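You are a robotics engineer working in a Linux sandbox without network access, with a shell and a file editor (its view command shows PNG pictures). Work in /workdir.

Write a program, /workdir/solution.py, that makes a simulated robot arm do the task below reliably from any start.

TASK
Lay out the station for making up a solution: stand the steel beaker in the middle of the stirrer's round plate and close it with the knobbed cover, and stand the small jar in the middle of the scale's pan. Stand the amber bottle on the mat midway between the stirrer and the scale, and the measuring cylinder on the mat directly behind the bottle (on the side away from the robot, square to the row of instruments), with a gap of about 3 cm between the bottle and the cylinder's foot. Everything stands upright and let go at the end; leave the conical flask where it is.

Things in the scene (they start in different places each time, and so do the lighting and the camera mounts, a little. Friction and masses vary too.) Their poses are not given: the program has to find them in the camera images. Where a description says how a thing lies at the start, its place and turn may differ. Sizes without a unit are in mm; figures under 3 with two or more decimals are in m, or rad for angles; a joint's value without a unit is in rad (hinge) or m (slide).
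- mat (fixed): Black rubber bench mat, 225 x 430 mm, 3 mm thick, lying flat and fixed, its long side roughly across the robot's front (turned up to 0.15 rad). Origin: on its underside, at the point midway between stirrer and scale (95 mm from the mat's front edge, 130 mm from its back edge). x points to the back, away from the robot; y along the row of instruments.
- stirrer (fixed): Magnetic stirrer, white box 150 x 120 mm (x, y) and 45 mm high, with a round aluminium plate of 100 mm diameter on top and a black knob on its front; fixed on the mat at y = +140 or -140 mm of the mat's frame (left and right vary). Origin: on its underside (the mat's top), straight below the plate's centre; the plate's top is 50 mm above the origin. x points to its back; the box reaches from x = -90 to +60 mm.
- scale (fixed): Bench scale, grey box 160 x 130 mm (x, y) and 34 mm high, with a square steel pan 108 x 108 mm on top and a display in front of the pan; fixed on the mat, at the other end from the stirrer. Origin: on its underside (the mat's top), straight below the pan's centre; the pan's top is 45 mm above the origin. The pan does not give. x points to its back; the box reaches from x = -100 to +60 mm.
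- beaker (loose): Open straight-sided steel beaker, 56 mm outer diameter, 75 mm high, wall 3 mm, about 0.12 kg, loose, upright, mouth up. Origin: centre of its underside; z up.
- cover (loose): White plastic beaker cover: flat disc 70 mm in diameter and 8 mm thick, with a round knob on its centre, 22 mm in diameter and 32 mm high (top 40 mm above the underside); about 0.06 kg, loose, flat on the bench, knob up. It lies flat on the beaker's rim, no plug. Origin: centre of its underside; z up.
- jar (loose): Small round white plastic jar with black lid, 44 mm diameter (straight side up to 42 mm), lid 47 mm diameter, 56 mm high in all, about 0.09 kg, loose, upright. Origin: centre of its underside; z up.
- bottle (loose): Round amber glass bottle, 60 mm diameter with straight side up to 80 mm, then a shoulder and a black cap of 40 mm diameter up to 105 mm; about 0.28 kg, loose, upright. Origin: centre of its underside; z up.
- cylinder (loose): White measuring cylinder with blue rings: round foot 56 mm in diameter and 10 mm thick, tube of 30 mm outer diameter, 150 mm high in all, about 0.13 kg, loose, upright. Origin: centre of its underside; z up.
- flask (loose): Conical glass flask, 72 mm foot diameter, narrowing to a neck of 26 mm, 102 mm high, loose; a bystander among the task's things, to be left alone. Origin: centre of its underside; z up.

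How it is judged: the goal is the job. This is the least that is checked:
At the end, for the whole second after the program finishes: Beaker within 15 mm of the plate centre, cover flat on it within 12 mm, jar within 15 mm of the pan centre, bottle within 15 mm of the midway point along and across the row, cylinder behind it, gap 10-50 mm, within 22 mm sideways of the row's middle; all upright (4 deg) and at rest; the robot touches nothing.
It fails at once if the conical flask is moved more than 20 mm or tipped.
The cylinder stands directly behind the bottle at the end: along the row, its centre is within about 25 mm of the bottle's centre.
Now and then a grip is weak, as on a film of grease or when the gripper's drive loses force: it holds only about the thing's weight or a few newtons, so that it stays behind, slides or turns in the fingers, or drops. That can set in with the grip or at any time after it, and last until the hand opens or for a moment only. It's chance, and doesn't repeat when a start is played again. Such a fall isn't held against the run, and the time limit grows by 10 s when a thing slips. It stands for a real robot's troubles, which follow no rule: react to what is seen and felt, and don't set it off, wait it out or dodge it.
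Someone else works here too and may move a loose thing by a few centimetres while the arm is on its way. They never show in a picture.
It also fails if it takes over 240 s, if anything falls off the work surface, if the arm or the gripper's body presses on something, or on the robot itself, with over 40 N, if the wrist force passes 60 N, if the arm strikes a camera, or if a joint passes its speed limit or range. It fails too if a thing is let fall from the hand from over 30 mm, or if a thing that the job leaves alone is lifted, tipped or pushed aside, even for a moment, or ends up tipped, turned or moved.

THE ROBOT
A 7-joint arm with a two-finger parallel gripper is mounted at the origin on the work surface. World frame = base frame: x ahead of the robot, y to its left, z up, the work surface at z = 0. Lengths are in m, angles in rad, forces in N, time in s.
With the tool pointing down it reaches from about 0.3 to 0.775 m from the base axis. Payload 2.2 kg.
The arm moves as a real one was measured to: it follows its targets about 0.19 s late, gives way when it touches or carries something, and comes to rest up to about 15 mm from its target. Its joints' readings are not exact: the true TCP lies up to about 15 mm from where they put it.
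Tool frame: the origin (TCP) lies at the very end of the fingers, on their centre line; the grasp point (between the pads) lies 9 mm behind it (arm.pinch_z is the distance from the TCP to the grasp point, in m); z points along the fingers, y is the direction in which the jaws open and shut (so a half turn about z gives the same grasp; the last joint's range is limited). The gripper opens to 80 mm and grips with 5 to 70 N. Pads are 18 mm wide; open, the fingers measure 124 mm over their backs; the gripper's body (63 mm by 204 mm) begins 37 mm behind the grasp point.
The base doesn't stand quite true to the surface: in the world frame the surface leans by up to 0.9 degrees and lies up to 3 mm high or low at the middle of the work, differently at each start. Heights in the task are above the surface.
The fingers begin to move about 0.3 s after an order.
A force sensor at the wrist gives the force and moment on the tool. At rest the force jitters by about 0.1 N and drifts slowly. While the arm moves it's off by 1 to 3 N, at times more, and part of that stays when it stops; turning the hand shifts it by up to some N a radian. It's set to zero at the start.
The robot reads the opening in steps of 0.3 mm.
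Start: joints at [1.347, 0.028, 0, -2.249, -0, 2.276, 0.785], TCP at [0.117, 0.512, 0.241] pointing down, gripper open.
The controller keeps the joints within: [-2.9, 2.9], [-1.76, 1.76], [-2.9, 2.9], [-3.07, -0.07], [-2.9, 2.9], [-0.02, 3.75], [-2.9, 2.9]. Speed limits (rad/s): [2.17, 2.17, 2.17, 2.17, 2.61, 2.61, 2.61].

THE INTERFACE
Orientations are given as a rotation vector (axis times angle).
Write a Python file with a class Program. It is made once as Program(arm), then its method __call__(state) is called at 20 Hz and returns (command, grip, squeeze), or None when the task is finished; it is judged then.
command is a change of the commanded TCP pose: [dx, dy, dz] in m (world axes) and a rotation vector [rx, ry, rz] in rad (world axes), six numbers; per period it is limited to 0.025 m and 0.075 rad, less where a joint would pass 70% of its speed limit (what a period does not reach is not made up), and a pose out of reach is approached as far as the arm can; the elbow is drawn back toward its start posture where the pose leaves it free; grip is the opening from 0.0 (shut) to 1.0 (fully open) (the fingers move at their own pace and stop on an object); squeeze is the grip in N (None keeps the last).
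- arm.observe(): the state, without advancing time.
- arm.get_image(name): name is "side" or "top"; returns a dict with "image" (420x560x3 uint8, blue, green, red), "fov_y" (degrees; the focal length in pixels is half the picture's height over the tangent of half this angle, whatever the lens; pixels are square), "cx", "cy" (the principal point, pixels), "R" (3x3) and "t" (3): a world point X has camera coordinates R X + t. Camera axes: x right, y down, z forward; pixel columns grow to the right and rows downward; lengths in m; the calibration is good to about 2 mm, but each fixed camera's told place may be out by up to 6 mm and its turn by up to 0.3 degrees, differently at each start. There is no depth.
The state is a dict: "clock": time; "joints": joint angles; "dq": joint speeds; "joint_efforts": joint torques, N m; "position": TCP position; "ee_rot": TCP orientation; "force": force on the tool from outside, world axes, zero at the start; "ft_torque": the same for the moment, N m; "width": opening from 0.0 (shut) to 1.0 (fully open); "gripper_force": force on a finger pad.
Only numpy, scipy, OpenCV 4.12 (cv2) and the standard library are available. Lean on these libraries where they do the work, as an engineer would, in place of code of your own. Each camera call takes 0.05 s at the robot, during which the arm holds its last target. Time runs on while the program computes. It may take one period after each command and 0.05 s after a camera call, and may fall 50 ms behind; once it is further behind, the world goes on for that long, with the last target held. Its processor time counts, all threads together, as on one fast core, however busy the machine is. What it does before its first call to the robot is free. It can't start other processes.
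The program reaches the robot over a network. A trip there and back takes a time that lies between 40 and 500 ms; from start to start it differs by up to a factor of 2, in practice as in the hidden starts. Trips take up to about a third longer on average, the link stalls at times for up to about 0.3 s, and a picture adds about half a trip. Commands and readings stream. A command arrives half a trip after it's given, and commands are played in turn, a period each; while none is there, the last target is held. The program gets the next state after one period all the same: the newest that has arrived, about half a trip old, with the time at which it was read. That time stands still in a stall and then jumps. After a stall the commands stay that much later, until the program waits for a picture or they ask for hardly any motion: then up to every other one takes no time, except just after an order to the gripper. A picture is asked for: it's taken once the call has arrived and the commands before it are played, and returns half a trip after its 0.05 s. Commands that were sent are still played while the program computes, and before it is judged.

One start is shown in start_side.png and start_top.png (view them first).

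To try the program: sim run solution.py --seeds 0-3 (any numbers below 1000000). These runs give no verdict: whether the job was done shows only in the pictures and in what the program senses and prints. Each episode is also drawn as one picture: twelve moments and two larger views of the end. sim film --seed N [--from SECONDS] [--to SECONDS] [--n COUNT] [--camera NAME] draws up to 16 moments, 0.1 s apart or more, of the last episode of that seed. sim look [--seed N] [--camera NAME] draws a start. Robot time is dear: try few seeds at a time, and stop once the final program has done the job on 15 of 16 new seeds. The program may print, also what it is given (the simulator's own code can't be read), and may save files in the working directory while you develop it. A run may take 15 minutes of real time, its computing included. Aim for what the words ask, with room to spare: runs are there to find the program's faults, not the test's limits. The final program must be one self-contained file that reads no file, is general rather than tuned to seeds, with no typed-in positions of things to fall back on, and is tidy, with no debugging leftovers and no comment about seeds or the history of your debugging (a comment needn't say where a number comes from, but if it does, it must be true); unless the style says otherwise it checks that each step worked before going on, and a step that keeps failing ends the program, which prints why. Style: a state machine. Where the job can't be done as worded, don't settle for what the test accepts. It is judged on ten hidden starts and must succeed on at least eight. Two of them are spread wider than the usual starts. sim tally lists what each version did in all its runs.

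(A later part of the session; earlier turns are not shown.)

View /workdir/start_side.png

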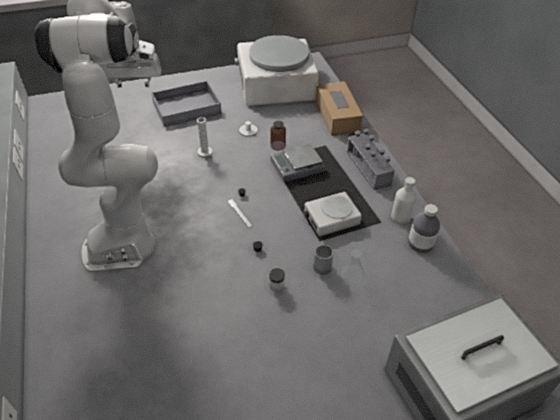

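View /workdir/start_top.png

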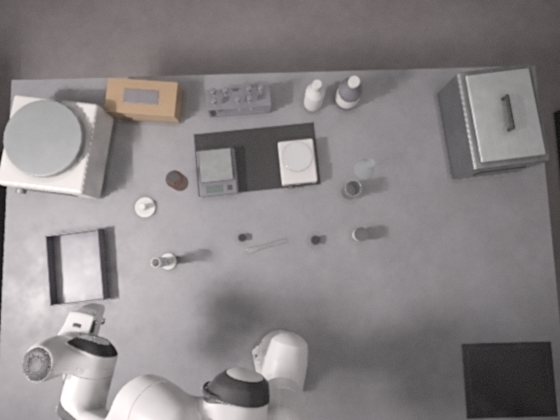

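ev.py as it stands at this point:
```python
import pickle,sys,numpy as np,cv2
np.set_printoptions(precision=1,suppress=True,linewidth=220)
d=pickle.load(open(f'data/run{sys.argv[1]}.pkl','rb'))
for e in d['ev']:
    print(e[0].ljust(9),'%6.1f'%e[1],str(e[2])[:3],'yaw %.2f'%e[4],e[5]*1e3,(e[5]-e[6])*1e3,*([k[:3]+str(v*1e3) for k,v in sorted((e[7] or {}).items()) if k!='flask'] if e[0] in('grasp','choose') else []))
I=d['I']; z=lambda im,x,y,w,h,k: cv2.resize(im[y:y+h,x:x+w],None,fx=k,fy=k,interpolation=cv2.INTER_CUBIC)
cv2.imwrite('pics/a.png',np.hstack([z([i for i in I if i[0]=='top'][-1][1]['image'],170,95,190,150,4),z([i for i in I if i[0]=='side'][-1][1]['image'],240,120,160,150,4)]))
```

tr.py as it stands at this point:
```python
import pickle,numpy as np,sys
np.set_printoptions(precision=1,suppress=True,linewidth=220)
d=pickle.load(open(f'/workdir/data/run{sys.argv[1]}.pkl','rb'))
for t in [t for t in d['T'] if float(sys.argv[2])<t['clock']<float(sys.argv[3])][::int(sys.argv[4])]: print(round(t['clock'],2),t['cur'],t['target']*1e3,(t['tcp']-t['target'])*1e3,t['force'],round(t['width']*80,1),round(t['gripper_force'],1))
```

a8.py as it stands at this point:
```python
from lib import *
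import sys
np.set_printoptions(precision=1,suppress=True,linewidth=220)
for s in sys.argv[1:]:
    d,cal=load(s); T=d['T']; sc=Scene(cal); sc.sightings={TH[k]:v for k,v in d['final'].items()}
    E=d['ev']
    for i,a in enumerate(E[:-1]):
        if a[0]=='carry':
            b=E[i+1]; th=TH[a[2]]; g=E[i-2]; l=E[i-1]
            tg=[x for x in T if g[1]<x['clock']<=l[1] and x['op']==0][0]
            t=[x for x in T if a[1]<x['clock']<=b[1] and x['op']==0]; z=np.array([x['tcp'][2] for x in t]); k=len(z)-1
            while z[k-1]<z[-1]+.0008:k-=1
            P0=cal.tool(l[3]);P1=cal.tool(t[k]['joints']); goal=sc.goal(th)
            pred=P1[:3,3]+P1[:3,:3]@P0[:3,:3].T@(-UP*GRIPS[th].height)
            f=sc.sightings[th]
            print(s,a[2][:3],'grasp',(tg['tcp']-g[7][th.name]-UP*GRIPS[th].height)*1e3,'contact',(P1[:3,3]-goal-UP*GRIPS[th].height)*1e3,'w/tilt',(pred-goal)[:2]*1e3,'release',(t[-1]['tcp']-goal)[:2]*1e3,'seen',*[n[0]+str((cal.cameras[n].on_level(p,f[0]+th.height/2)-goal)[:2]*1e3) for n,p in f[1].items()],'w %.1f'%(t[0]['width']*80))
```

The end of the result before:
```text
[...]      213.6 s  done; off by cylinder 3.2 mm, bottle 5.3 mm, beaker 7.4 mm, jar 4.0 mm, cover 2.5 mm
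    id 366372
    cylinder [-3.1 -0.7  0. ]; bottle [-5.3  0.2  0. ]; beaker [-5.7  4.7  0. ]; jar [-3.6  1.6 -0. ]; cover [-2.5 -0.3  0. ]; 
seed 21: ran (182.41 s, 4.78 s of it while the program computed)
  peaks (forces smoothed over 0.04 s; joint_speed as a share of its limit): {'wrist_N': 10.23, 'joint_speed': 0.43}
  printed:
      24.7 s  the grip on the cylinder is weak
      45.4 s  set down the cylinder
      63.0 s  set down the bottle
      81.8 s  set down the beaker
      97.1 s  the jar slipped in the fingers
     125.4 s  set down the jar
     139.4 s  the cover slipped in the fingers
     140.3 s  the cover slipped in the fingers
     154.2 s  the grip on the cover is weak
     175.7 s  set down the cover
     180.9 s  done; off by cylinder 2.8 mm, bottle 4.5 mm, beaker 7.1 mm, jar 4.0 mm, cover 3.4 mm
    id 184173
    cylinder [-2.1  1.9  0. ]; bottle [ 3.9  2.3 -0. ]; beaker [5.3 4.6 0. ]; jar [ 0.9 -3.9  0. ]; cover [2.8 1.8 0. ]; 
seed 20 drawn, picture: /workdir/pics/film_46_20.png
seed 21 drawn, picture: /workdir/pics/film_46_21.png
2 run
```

```bash
cd /workdir; python3 ev.py 20 | grep -E '^(grasp|choose|put|surv)' | cut -c1-200; python3 tr.py 20 59.5 66 5; python3 tr.py 21 23.5 26 3; python3 tr.py 21 153 155 3;  python3 a8.py 20 21
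```

```text
choose      17.8 Non yaw 1.25 [ 424.5 -362.2  186.8] [ 4.5 -2.2 -3.2] bea[553.5 247.1   0. ] bot[ 511.1 -357.8    0. ] cov[ 366.6 -379.6    0. ] cyl[350.2 224.3   0. ] jar[470.6 327.3   0. ]
grasp       22.5 cyl yaw 1.38 [350.4 222.8 187.9] [ 0.3 -1.4  2.9] bea[531.9 259.5   0. ] bot[ 510.6 -356.5    0. ] cov[ 366.6 -379.7    0. ] cyl[350.2 224.3   0. ] jar[470.6 327.3   0. ]
choose      37.0 cyl yaw 1.12 [638.8 -41.2 135.1] [  6.9  -0.1 -52.9] bea[532.6 262.6   0. ] bot[ 511.1 -357.9    0. ] cov[ 366.6 -379.6    0. ] cyl[636.  -41.7   3. ] jar[470.6 327.1   0. ]
grasp       41.1 bot yaw 1.08 [ 508.5 -355.7  139.3] [-2.6  2.2 -0.7] bea[532.6 262.6   0. ] bot[ 511.1 -357.9    0. ] cov[ 366.6 -379.6    0. ] cyl[637.8 -30.3   3. ] jar[470.6 327.1   0. ]
choose      54.2 bot yaw 0.66 [553.  -44.9 113.5] [  9.   -2.9 -29.5] bea[532.6 262.6   0. ] bot[547.2 -43.    3. ] cov[ 366.5 -379.6    0. ] cyl[637.8 -30.3   3. ] jar[470.6 327.1   0. ]
grasp       57.8 cyl yaw 1.12 [632.7 -30.5 189.5] [-5.2 -0.2  1.5] bea[532.5 262.3   0. ] bot[537.  -40.7   3. ] cov[ 366.6 -379.6    0. ] cyl[637.7 -30.5   3. ] jar[470.7 327.2   0. ]
put_back    61.0 cyl yaw 1.12 [640.8 -31.2 120.4] [ 3.1 -0.7  0.6]
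choose      66.3 cyl yaw 1.12 [646.1 -33.4 161.7] [  5.3  -2.1 -26.3] bea[532.5 262.3   0. ] bot[537.  -40.7   3. ] cov[ 366.6 -379.6    0. ] cyl[639.4 -31.6   3. ] jar[470.7 327.2   0. ]
grasp       71.7 cyl yaw 1.12 [633.2 -31.2 190.2] [-0.7 -2.   2.2] bea[532.6 262.6   0. ] bot[536.5 -41.    3. ] cov[ 366.6 -379.6    0. ] cyl[633.9 -29.4   3. ] jar[470.6 327.1   0. ]
choose      83.5 cyl yaw 1.12 [637.3 -42.4 163. ] [  5.3  -1.3 -25. ] bea[532.6 262.2   0. ] bot[536.7 -41.    3. ] cov[ 366.6 -379.6    0. ] cyl[630.7 -41.8   3. ] jar[470.6 327.1   0. ]
grasp       87.8 bea yaw 1.61 [531.3 259.1 109.1] [-1.3 -3.  -0.9] bea[532.6 262.2   0. ] bot[538.9 -41.6   3. ] cov[ 366.6 -379.7    0. ] cyl[629.  -42.3   3. ] jar[470.6 327.1   0. ]
choose     101.3 bea yaw 1.22 [547.7  99.  130.7] [  5.1   1.  -32.3] bea[541.9  99.7  53. ] bot[538.8 -41.2   3. ] cov[ 366.5 -379.9    0. ] cyl[629.  -42.4   3. ] jar[470.7 327.4   0. ]
grasp      105.3 jar yaw 1.32 [468.7 323.3  92.2] [-2.  -4.1  1.2] bea[537.1 103.   53. ] bot[538.7 -41.6   3. ] cov[ 366.6 -379.6    0. ] cyl[628.9 -41.7   3. ] jar[470.7 327.4   0. ]
put_back   117.5 jar yaw 1.13 [ 542.  -180.3   85.7] [-3.4  1.7  1.2]
choose     126.7 jar yaw 1.32 [482.1 330.7  63. ] [ 10.5   3.6 -28. ] bea[537.1 103.   53. ] bot[538.7 -41.6   3. ] cov[ 366.6 -379.6    0. ] cyl[628.9 -41.7   3. ] jar[473.6 330.1   0. ]
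grasp      132.2 jar yaw 1.32 [468.6 330.5  92.8] [ 0.1 -4.   1.8] bea[537.  102.9  53. ] bot[538.8 -41.3   3. ] cov[ 366.6 -379.6    0. ] cyl[629.  -41.8   3. ] jar[468.6 334.5   0. ]
choose     147.7 jar yaw 1.13 [ 554.6 -184.2  102.6] [  9.2  -2.2 -36.4] bea[537.  102.9  53. ] bot[538.8 -41.3   3. ] cov[ 366.6 -379.6    0. ] cyl[629.  -41.8   3. ] jar[ 548.1 -183.4   48. ]
grasp      151.6 cov yaw 1.22 [ 364.5 -376.6   75.4] [-2.1  2.9  0.4] bea[536.7 102.8  53. ] bot[538.8 -41.3   3. ] cov[ 366.6 -379.6    0. ] cyl[629.  -41.8   3. ] jar[ 552.4 -173.2   48. ]
put_back   164.1 cov yaw 1.23 [533.6  98.7 159.2] [-3.1 -4.1  0.1]
put_back   165.0 cov yaw 1.23 [534.4  99.2 159.5] [-2.3 -3.6 -2.2]
choose     173.1 cov yaw 1.22 [ 372.5 -383.6   42.6] [  5.3  -4.1 -32.4] bea[536.7 102.8  53. ] bot[538.9 -41.6   3. ] cov[ 365.3 -375.5    0. ] cyl[628.9 -42.    3. ] jar[ 552.9 -171.4   48. ]
grasp      177.5 jar yaw 1.13 [ 548.3 -170.2  140.9] [-4.6  1.2  1.9] bea[536.7 102.8  53. ] bot[538.9 -41.6   3. ] cov[ 368.1 -382.6    0. ] cyl[628.9 -42.    3. ] jar[ 552.9 -171.4   48. ]
choose     188.9 jar yaw 1.13 [ 550.8 -183.9  112.3] [  5.4  -1.9 -26.7] bea[536.7 102.8  53. ] bot[538.9 -41.6   3. ] cov[ 368.1 -382.6    0. ] cyl[628.9 -42.    3. ] jar[ 543.5 -181.    48. ]
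grasp      192.8 cov yaw 1.22 [ 365.9 -379.7   75.5] [-2.2  2.8  0.5] bea[536.9 102.7  53. ] bot[538.9 -41.6   3. ] cov[ 368.1 -382.6    0. ] cyl[628.9 -41.8   3. ] jar[ 541.3 -181.9   48. ]
choose     208.5 cov yaw 1.23 [543.2 100.8 154.5] [  6.3  -1.9 -48.5] bea[536.9 102.7  53. ] bot[538.8 -41.3   3. ] cov[540.1 103.4 128. ] cyl[629. -42.   3.] jar[ 542.3 -180.1   48. ]
survey     208.6 cov yaw 1.23 [543.2 100.8 160.3] [  6.3  -2.  -42.7]
choose     213.4 cov yaw 1.35 [118.7 508.9 241.8] [ 1.3 -3.2 -0.2] bea[536.9 102.7  53. ] bot[538.7 -41.8   3. ] cov[534.5 102.4 128. ] cyl[628.9 -41.9   3. ] jar[ 541.8 -180.3   48. ]
59.55 grasp [637.7 -30.5 119. ] [ 2.3 -0.3  1.2] [ 0.2 -0.   0.1] 65.9 0.0
59.83 grasp [637.7 -30.5 119. ] [ 2.3 -0.3  1.2] [0.1 0.2 0.1] 65.9 0.0
60.08 grasp [637.7 -30.5 119. ] [ 2.3 -0.3  1.2] [0.1 0.2 0.2] 65.9 0.0
60.28 grasp [637.7 -30.5 119. ] [ 2.3 -0.3  1.2] [0.1 0.1 0.1] 55.3 0.0
60.57 grasp [637.7 -30.5 119. ] [ 2.6 -0.6  1.3] [ 0.5  0.  -1.5] 29.4 39.4
60.82 grasp [637.7 -30.5 119. ] [ 3.1 -0.8  1.4] [ 0.2 -0.   0.1] 28.4 8.6
61.06 put_back [638.5 -30.7 122.6] [ 2.3 -0.5 -2.1] [-0.  -0.   0.4] 28.4 8.4
61.28 put_back [640.8 -31.3 130.4] [  0.    0.1 -10. ] [-0.1  0.   0.4] 28.4 8.4
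61.58 put_back [640.8 -31.3 130.4] [ 0.1 -0.6 -9.5] [ 0.   0.3 -0.9] 28.4 8.4
61.83 put_back [640.8 -31.3 130.4] [ 1.3 -1.  -6. ] [-0.1  0.2 -0.6] 28.4 8.4
62.08 put_back [640.8 -31.3 130.4] [ 1.4 -1.  -5.4] [-0.1  0.3 -0.8] 28.4 8.4
62.33 put_back [640.8 -31.3 127.9] [ 1.4 -1.  -2.9] [-0.1  0.3 -0.8] 28.4 8.4
62.57 put_back [640.8 -31.3 121.7] [1.6 0.2 3.5] [ 0.3  0.1 -0.7] 28.4 8.4
62.78 put_back [640.8 -31.3 118. ] [1.5 0.1 7.1] [ 0.1 -0.1  0.6] 28.4 8.4
63.08 put_back [640.8 -31.3 115. ] [ 0.2 -0.3  8.9] [ 0.3 -0.2  0.9] 28.7 8.4
63.29 put_back [640.8 -31.3 112. ] [-0.8 -0.4 10.9] [ 0.7 -0.   1. ] 28.7 8.4
63.57 put_back [640.8 -31.3 109. ] [-1.4 -0.2 12. ] [ 0.7 -0.1  0.8] 28.7 8.4
63.81 put_back [640.8 -31.3 106. ] [-1.5 -0.3 12.1] [ 1.1 -0.   0.5] 28.7 8.4
64.08 put_back [640.8 -31.3 103. ] [-1.5 -0.4 11.8] [ 0.8 -0.1  0.7] 28.7 8.4
64.3 put_back [640.8 -31.3 109.1] [-1.3 -0.4  5. ] [ 0.3 -0.3  2.8] 28.7 8.4
64.54 put_back [640.8 -31.3 109.1] [-1.2 -0.3  4.9] [-0.3  0.   4.5] 28.7 8.4
64.78 put_back [640.8 -31.3 109.1] [-1.1 -0.3  4.9] [-0.2 -0.3  4.1] 28.7 8.4
65.08 put_back [640.8 -31.3 109.1] [-1.1 -0.1  4.9] [-0.4  0.3  4.1] 42.5 0.0
65.31 put_back [640.8 -31.3 112.4] [-1.  -0.1  1.6] [-0.4 -0.   4.2] 57.6 0.0
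65.55 put_back [640.8 -31.3 141.2] [ -1.   -0.1 -27.2] [-0.3 -0.   4.3] 58.1 0.0
65.8 put_back [640.8 -31.3 175.7] [ -0.7  -0.9 -61.3] [ 0.2 -0.2 -0.5] 58.1 0.0
23.54 grasp [ 595.3 -360.2  116. ] [ 1.7 -1.2  1.2] [ 0.1 -0.1  0.1] 65.9 0.0
23.72 grasp [ 595.3 -360.2  116. ] [ 1.7 -1.3  1.2] [ 0.4  0.1 -0. ] 65.9 0.0
23.87 grasp [ 595.3 -360.2  116. ] [ 1.7 -1.3  1.2] [ 0.2 -0.1 -0.1] 62.6 0.0
24.01 grasp [ 595.3 -360.2  116. ] [ 1.7 -1.3  1.2] [0.3 0.1 0.1] 49.5 0.0
24.16 grasp [ 595.3 -360.2  116. ] [ 1.7 -1.3  1.2] [-0.3  0.2  0.6] 34.7 0.2
24.32 grasp [ 595.3 -360.2  116. ] [ 1.8 -1.3  1.2] [ 0.3  0.  -0.5] 29.4 40.0
24.47 grasp [ 595.3 -360.2  116. ] [ 1.9 -1.3  1.2] [0.  0.2 0.4] 28.7 3.8
24.62 lift [ 595.3 -360.2  116.8] [ 1.9 -1.3  0.4] [0.  0.1 0. ] 28.7 3.1
24.76 put_back [ 596.3 -360.8  122. ] [ 0.9 -0.7 -4.8] [-0.   0.1 -0.2] 28.7 3.1
24.92 put_back [ 597.2 -361.4  127.2] [  0.   0. -10.] [-0.1  0.1  0. ] 28.7 3.1
25.07 put_back [ 597.2 -361.4  127.2] [  0.3   0.4 -10. ] [ 0.1 -0.  -0. ] 28.7 3.1
25.21 put_back [ 597.2 -361.4  127.2] [ 0.8  0.4 -8.6] [ 0.5 -0.  -0.6] 28.7 3.1
25.35 put_back [ 597.2 -361.4  127.2] [ 1.7  0.1 -5.3] [-0.3  0.4 -0.6] 28.7 3.1
25.52 put_back [ 597.2 -361.4  127.2] [ 2.2 -0.  -3.5] [-0.2 -0.  -0.1] 28.7 3.1
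25.66 put_back [ 597.2 -361.4  127.2] [ 2.2 -0.  -3.5] [-0.2 -0.2 -0.1] 28.7 3.1
25.81 put_back [ 597.2 -361.4  127.2] [ 2.2 -0.  -3.5] [-0.3 -0.   0.1] 28.7 3.1
25.96 put_back [ 597.2 -361.4  124.7] [ 2.1 -0.1 -1. ] [ 0.1  0.1 -0.1] 28.7 3.1
153.03 grasp [524.9 294.7  16. ] [-1.5 -0.5  2.9] [ 0.3 -0.2  0.3] 56.1 0.0
153.19 grasp [524.9 294.7  16. ] [-1.3 -0.5  3. ] [ 0.2  0.1 -0.1] 56.1 0.0
153.32 grasp [524.9 294.7  16. ] [-0.5 -0.3  3.5] [-0.   0.1  0.3] 56.1 0.0
153.49 grasp [524.9 294.7  16. ] [-0.1 -0.2  3.8] [ 0.4 -0.  -0.1] 45.3 0.0
153.62 grasp [524.9 294.7  16. ] [-0.1 -0.2  3.8] [ 0.3 -0.3  0.2] 32.2 0.0
153.78 grasp [524.9 294.7  16. ] [-0.1 -0.1  3.8] [ 0.2 -0.2  0.3] 21.1 40.0
153.93 grasp [524.9 294.7  16. ] [-0.1 -0.1  3.8] [0.4 0.  0.2] 21.1 40.0
154.07 grasp [524.9 294.7  16. ] [-0.1 -0.1  3.8] [-0.  -0.1  0.2] 21.6 4.1
154.22 put_back [524.9 294.7  17.5] [-0.1 -0.1  2.3] [ 0.2 -0.1  0.1] 21.6 4.0
154.38 put_back [524.8 294.7  24.7] [-0.  -0.1 -4.9] [ 0.2 -0.3  0.3] 21.6 4.0
154.54 put_back [524.8 294.6  29.8] [  0.1  -0.2 -10. ] [0.3 0.1 0.3] 21.6 4.0
154.69 put_back [524.8 294.6  29.8] [  0.9  -1.5 -10. ] [ 0.3 -0.1  0.1] 21.6 4.0
154.83 put_back [524.8 294.6  29.8] [ 1.5 -2.  -9.3] [ 0.2 -0.2 -1. ] 21.6 4.0
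154.98 put_back [524.8 294.6  29.8] [ 2.9 -1.3 -6.3] [ 0.2  0.  -0.4] 21.6 4.0
20 cyl grasp [-0.4 -1.5  2.2] contact [ 3.6 -0.9  8.9] w/tilt [ 3.9 -0.4] release [ 3.6 -0.9] seen t[-3.  -0.7] s[-3.3 -0.9] w 29.2
20 bot grasp [-1.4  1.5  1.1] contact [ 2.9 -1.1  5.4] w/tilt [ 1.3 -0.9] release [ 2.9 -1.1] seen t[-4.3 -0.1] s[-7.2  0.7] w 39.5
20 cyl grasp [-0.7  0.5  1.3] contact [-1.6 -0.8  1.4] w/tilt [-2.2 -1.6] release [-1.3 -0.7] seen t[-3.  -0.7] s[-3.3 -0.9] w 28.7
20 bea grasp [ 0.4 -0.1  3.6] contact [-1.3  1.6  5.5] w/tilt [-1.6  1.8] release [-0.7  1.7] seen t[-5.9  5.6] s[-5.3  3. ] w 55.3
20 jar grasp [-0.8 -1.1  3. ] contact [-6.   2.6 15.7] w/tilt [-6.1  2.9] release [-5.7  2.5] seen t[-3.9  0. ] s[-3.   4.9] w 43.0
20 jar grasp [0.2 0.2 3.8] contact [ 2.1 -1.4 10.1] w/tilt [ 2. -1.] release [ 2.6 -1.3] seen t[-3.9  0. ] s[-3.   4.9] w 42.2
20 cov grasp [-0.2  0.5  2.7] contact [-4.7 -3.1 15.3] w/tilt [-4.8 -3.2] release [-4.7 -3.3] seen t[-2.4  0.6] s[-2.5 -2.1] w 21.1
20 jar grasp [-0.4 -0.   2.1] contact [-2.3  1.2  3. ] w/tilt [-2.5  0.9] release [-2.  1.] seen t[-3.9  0. ] s[-3.   4.9] w 43.2
20 cov grasp [-0.2  0.5  2.8] contact [2.  0.3 1.3] w/tilt [2. 0.] release [3.  0.6] seen t[-2.4  0.6] s[-2.5 -2.1] w 21.1
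21 cyl grasp [-0.5 -0.1  1.8] contact [ 2.1 -0.4  2. ] w/tilt [ 0.4 -0.5] release [ 2.3 -0.4] seen t[-1.8  2.4] s[-2.6  1.1] w 28.2
21 bot grasp [-0.5  1.8  0.7] contact [ 1.7 -0.3  2. ] w/tilt [ 0.2 -0.6] release [ 1.9 -0.2] seen t[4.9 1.5] s[1.8 4. ] w 39.0
21 bea grasp [-1.1  1.   2.5] contact [1.8 2.1 3.2] w/tilt [1.7 1.8] release [2.4 2.2] seen t[5.7 4.8] s[4.7 4.3] w 55.3
21 jar grasp [-0.6 -1.3  2.8] contact [-6.1  3.7 15.5] w/tilt [-6.2  4.1] release [-5.8  3.3] seen t[ 0.6 -4.8] s[ 1.6 -2.2] w 43.0
21 jar grasp [-2.2 -1.1  2.7] contact [ 1.7 -2.   4.6] w/tilt [ 1.6 -1.6] release [ 2.4 -2.4] seen t[ 0.6 -4.8] s[ 1.6 -2.2] w 43.0
21 cov grasp [-0.6 -0.5  2.6] contact [-6.1 -1.4 14.5] w/tilt [-6.2 -1.4] release [-5.9 -1.4] seen t[2.9 1.9] s[2.7 1.7] w 21.1
21 cov grasp [ 0.7 -0.1  3.7] contact [1.6 1.1 4.1] w/tilt [1.5 1.3] release [1.7 1.2] seen t[2.9 1.9] s[2.7 1.7] w 21.1
```

```bash
cd /workdir; python3 tr.py 20 32.3 37.2 3; echo; python3 tr.py 20 50.5 54.2 3; echo; python3 tr.py 20 97.5 101.2 3
```

```text
32.63 carry [632.  -41.1 153.8] [-2.1  0.5  0.1] [ 0.2  0.  -1.4] 29.2 38.5
32.81 carry [632.  -41.1 144.8] [-2.1  0.5  9.1] [ 0.3 -0.1 -1.4] 29.2 38.5
32.96 carry [632.  -41.1 135.8] [-2.1  0.5 18. ] [ 0.3 -0.  -1.3] 29.2 38.5
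33.11 carry [632.  -41.1 133.4] [-2.3  0.8 19.7] [ 0.3  0.1 -1. ] 29.2 38.5
33.25 carry [632.  -41.1 133.4] [-3.7  0.9 15. ] [ 0.4  0.3 -0.8] 29.2 38.5
33.4 carry [632.  -41.1 133.4] [-6.1  0.8  6.2] [ 0.3  0.  -1.2] 29.2 38.5
33.56 carry [632.  -41.1 133.4] [-6.9  0.6 -0.4] [ 0.5 -0.2 -1.7] 29.2 38.6
33.69 carry [632.  -41.1 133.4] [-6.8  0.7 -1.4] [ 0.2 -0.3 -1.3] 29.2 38.6
33.85 carry [632.  -41.1 133.4] [-5.9  0.7 -0.7] [ 0.5 -0.3 -1. ] 29.2 38.6
34.0 carry [632.  -41.1 133.4] [-5.7  0.6 -0.6] [ 0.4 -0.4 -1.2] 29.2 38.6
34.11 carry [632.  -41.1 129.7] [-5.7  0.6  3.2] [ 0.2 -0.3 -1.1] 29.2 38.6
34.11 carry [632.  -41.1 125.9] [-5.7  0.6  6.9] [ 0.2 -0.3 -1.1] 29.2 38.6
34.45 carry [632.  -41.1 122.2] [ 4.3 -1.2 11.8] [ 0.1  0.  -1.3] 29.2 38.6
34.61 carry [632.  -41.1 119.7] [ 4.8 -1.4 13.2] [ 0.1  0.2 -1.1] 29.2 38.5
34.75 carry [632.  -41.1 117.9] [ 4.5 -1.1 13.7] [ 0.1  0.2 -1.1] 29.2 38.6
34.9 carry [632.  -41.1 116.1] [ 3.6 -1.  12.6] [ 0.2 -0.3 -1.1] 29.2 38.5
35.06 carry [632.  -41.1 122.8] [ 4.1 -0.4  4.9] [-0.2  0.4  2.3] 28.9 38.5
35.18 carry [632.  -41.1 122.8] [ 4.3 -0.   4.8] [-0.2  0.3  2.8] 28.9 38.5
35.3 carry [632.  -41.1 122.8] [4.4 0.  4.8] [-0.3  0.4  3.6] 28.9 38.5
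35.5 carry [632.  -41.1 122.8] [4.5 0.2 4.7] [-0.2  0.7  4.9] 28.9 38.4
35.63 carry [632.  -41.1 122.8] [4.7 0.2 4.8] [-0.8  0.6  2.8] 28.9 38.4
35.79 carry [632.  -41.1 122.8] [4.7 0.2 4.7] [ 0.2  0.  -0.3] 30.7 0.2
35.96 carry [632.  -41.1 122.8] [ 4.3 -0.9  3.5] [0.2 0.1 0.2] 45.5 0.0
36.11 carry [632.  -41.1 123.8] [ 4.  -1.4  1.9] [ 0.4  0.  -0.4] 56.8 0.0
36.25 carry [632.  -41.1 135.7] [  4.   -1.3 -10.1] [ 0.5  0.1 -0. ] 57.8 0.0
36.41 carry [632.  -41.1 155.4] [  4.1  -1.2 -29.7] [ 0.5  0.1 -0.3] 58.1 0.0
36.54 carry [632.  -41.1 175.1] [  4.1  -1.2 -49.4] [0.2 0.1 0.1] 58.1 0.0
36.7 carry [632.  -41.1 187. ] [  4.   -1.1 -61.5] [ 0.4 -0.3 -0. ] 58.1 0.0
36.83 carry [632.  -41.1 188. ] [  4.   -0.5 -62.1] [ 0.3  0.2 -0.5] 58.1 0.0
36.98 choose [632.  -41.1 188. ] [  6.9  -0.1 -52.9] [ 0.8  0.8 -0.5] 58.1 0.0
37.15 approach [630.6 -44.7 188. ] [  9.2   3.7 -31.8] [0.4 0.2 0.1] 58.1 0.0

50.56 carry [544.  -42.  110.2] [-5.1 -0.7 15.4] [ 0.8 -0.3 -2.2] 39.5 36.7
50.67 carry [544.  -42.  110.2] [-4.9 -0.6  8.8] [ 1.2  0.1 -2.1] 39.5 36.7
50.83 carry [544.  -42.  110.2] [-5.5 -0.5  0.1] [ 0.7 -0.  -3.2] 39.5 36.7
51.01 carry [544.  -42.  110.2] [-5.9 -0.6 -3. ] [ 0.5 -0.1 -2.5] 39.5 36.7
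51.12 carry [544.  -42.  110.2] [-5.7 -0.6 -2.9] [ 0.9 -0.1 -2.3] 39.5 36.7
51.31 carry [544.  -42.  110.2] [-5.6 -0.7 -2.8] [ 0.9  0.  -2.1] 39.5 36.7
51.46 carry [544.  -42.  107.7] [-5.6 -0.8 -0.3] [ 0.7 -0.2 -2.3] 39.5 36.7
51.61 carry [544. -42. 104.] [-0.7 -0.9  5. ] [ 1.1 -0.1 -2. ] 39.5 36.7
51.75 carry [544.  -42.  100.2] [ 3.8 -0.9  9.4] [ 0.6 -0.2 -2. ] 39.5 36.7
51.91 carry [544.  -42.   96.5] [ 4.5 -1.  11.5] [ 0.8 -0.2 -2.1] 39.5 36.7
52.03 carry [544.  -42.   94.7] [ 3.6 -1.  10.7] [ 0.5  0.2 -2.3] 39.5 36.7
52.19 carry [544.  -42.   92.9] [ 3.  -1.1  8.6] [ 0.3 -0.4 -2.1] 39.5 36.7
52.36 carry [544.  -42.   91.1] [ 2.9 -1.1  6.3] [-1.2  0.1  3. ] 39.5 38.0
52.46 carry [544.  -42.   92.3] [ 3.4 -0.7  5.1] [-0.5  0.2  1. ] 39.5 37.1
52.65 carry [544.  -42.   92.3] [ 3.4 -0.7  5.1] [-1.1  0.2  2.3] 39.5 37.2
52.81 carry [544.  -42.   92.3] [ 3.4 -0.7  5. ] [-1.7  0.4  2.8] 39.5 37.3
52.96 carry [544.  -42.   92.3] [ 3.4 -0.7  5. ] [-1.6  0.5  3. ] 39.5 37.3
53.11 carry [544.  -42.   92.3] [ 4.4 -0.9  5.3] [0.2 0.2 0.2] 47.8 0.3
53.23 carry [544.  -42.   92.3] [ 4.5 -1.2  3.9] [ 0.5  0.3 -0.1] 59.1 0.0
53.41 carry [544.  -42.   95.6] [ 4.7 -1.6 -0.4] [ 0.7  0.5 -0.2] 69.6 0.0
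53.56 carry [544.  -42.  109.1] [  4.9  -1.6 -13.8] [ 0.5  0.4 -0.1] 69.9 0.0
53.7 carry [544.  -42.  126.3] [  5.   -1.6 -30.9] [ 0.6  0.1 -0.2] 69.9 0.0
53.86 carry [544.  -42.  139.8] [  4.   -1.9 -45.1] [ 0.6  0.2 -0.4] 69.9 0.0
54.0 carry [544. -42. 143.] [  5.2  -2.4 -45.4] [ 0.6  0.2 -0.6] 69.9 0.0
54.12 carry [544. -42. 143.] [  8.2  -2.7 -36.5] [ 0.9 -0.4 -0.2] 69.9 0.0

97.53 carry [542.6  98.  113.8] [ 1.6 -2.2 10.1] [ 0.4  0.2 -1.5] 55.3 39.9
97.68 carry [542.6  98.  113.8] [-0.4 -2.6  3.3] [-0.1  0.1 -1.5] 55.3 39.9
97.82 carry [542.6  98.  113.8] [-0.8 -2.6  0.3] [ 0.3 -0.1 -1.3] 55.3 39.9
97.97 carry [542.6  98.  113.8] [-0.8 -2.5 -0. ] [ 0.1 -0.  -1.3] 55.3 39.9
98.13 carry [542.6  98.  113.8] [-0.8 -2.3 -0.1] [ 0.2 -0.1 -1.3] 55.3 39.9
98.28 carry [542.6  98.  112.5] [-0.8 -2.2  1.1] [ 0.5 -0.  -1.5] 55.3 39.9
98.43 carry [542.6  98.  108.8] [-1.  -1.1  4.9] [ 0.5 -0.1 -1.1] 55.3 39.9
98.55 carry [542.6  98.  105. ] [-1.3  0.9  8.6] [ 0.4  0.1 -1.4] 55.3 39.9
98.65 carry [542.6  98.  101.3] [-1.4  1.8 12.3] [ 0.2  0.  -1.5] 55.3 39.9
98.88 carry [542.6  98.   97.5] [-1.1  1.8 14.4] [ 0.4  0.1 -1.1] 55.3 39.9
99.03 carry [542.6  98.   95.7] [-1.1  1.6 12.9] [-0.1  0.1 -1. ] 55.3 39.9
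99.18 carry [542.6  98.   93.9] [-1.2  1.5 10.3] [ 0.3  0.1 -1.2] 55.3 39.9
99.33 carry [542.6  98.   92.1] [-1.3  1.6  8.4] [ 0.3 -0.2 -1.1] 55.3 39.9
99.48 carry [542.6  98.   90.3] [-0.7  1.7 10. ] [-0.4  0.1  1.2] 55.3 39.9
99.63 carry [542.6  98.   95.3] [-0.5  1.8  4.9] [-0.7 -0.   2.1] 55.3 39.9
99.78 carry [542.6  98.   95.3] [-0.1  2.   4.9] [-0.8 -0.2  3.2] 55.3 39.9
99.92 carry [542.6  98.   95.3] [0.1 2.1 4.9] [-1.  -0.1  3.4] 55.3 39.9
100.08 carry [542.6  98.   95.3] [0.1 2.1 4.8] [-0.9  0.1  3.5] 55.3 39.9
100.21 carry [542.6  98.   95.3] [-0.   2.2  4.5] [-0.   0.2  0.3] 61.3 0.0
100.38 carry [542.6  98.   95.3] [-0.5  2.3  3.4] [-0.1  0.1 -0. ] 76.9 0.0
100.5 carry [542.6  98.  102.4] [-0.7  2.3 -4. ] [0.1 0.1 0.1] 79.7 0.0
100.66 carry [542.6  98.  119.1] [ -0.7   2.4 -20.8] [0.2 0.2 0.1] 80.0 0.0
100.83 carry [542.6  98.  139.2] [ -0.7   2.2 -40.8] [0.2 0.3 0. ] 80.0 0.0
100.97 carry [542.6  98.  156. ] [ -0.3   0.4 -57.5] [ 0.4  0.2 -0.3] 80.0 0.0
101.13 carry [542.6  98.  163. ] [  2.6  -0.3 -58. ] [-0.5  0.3 -0.4] 80.0 0.0
```

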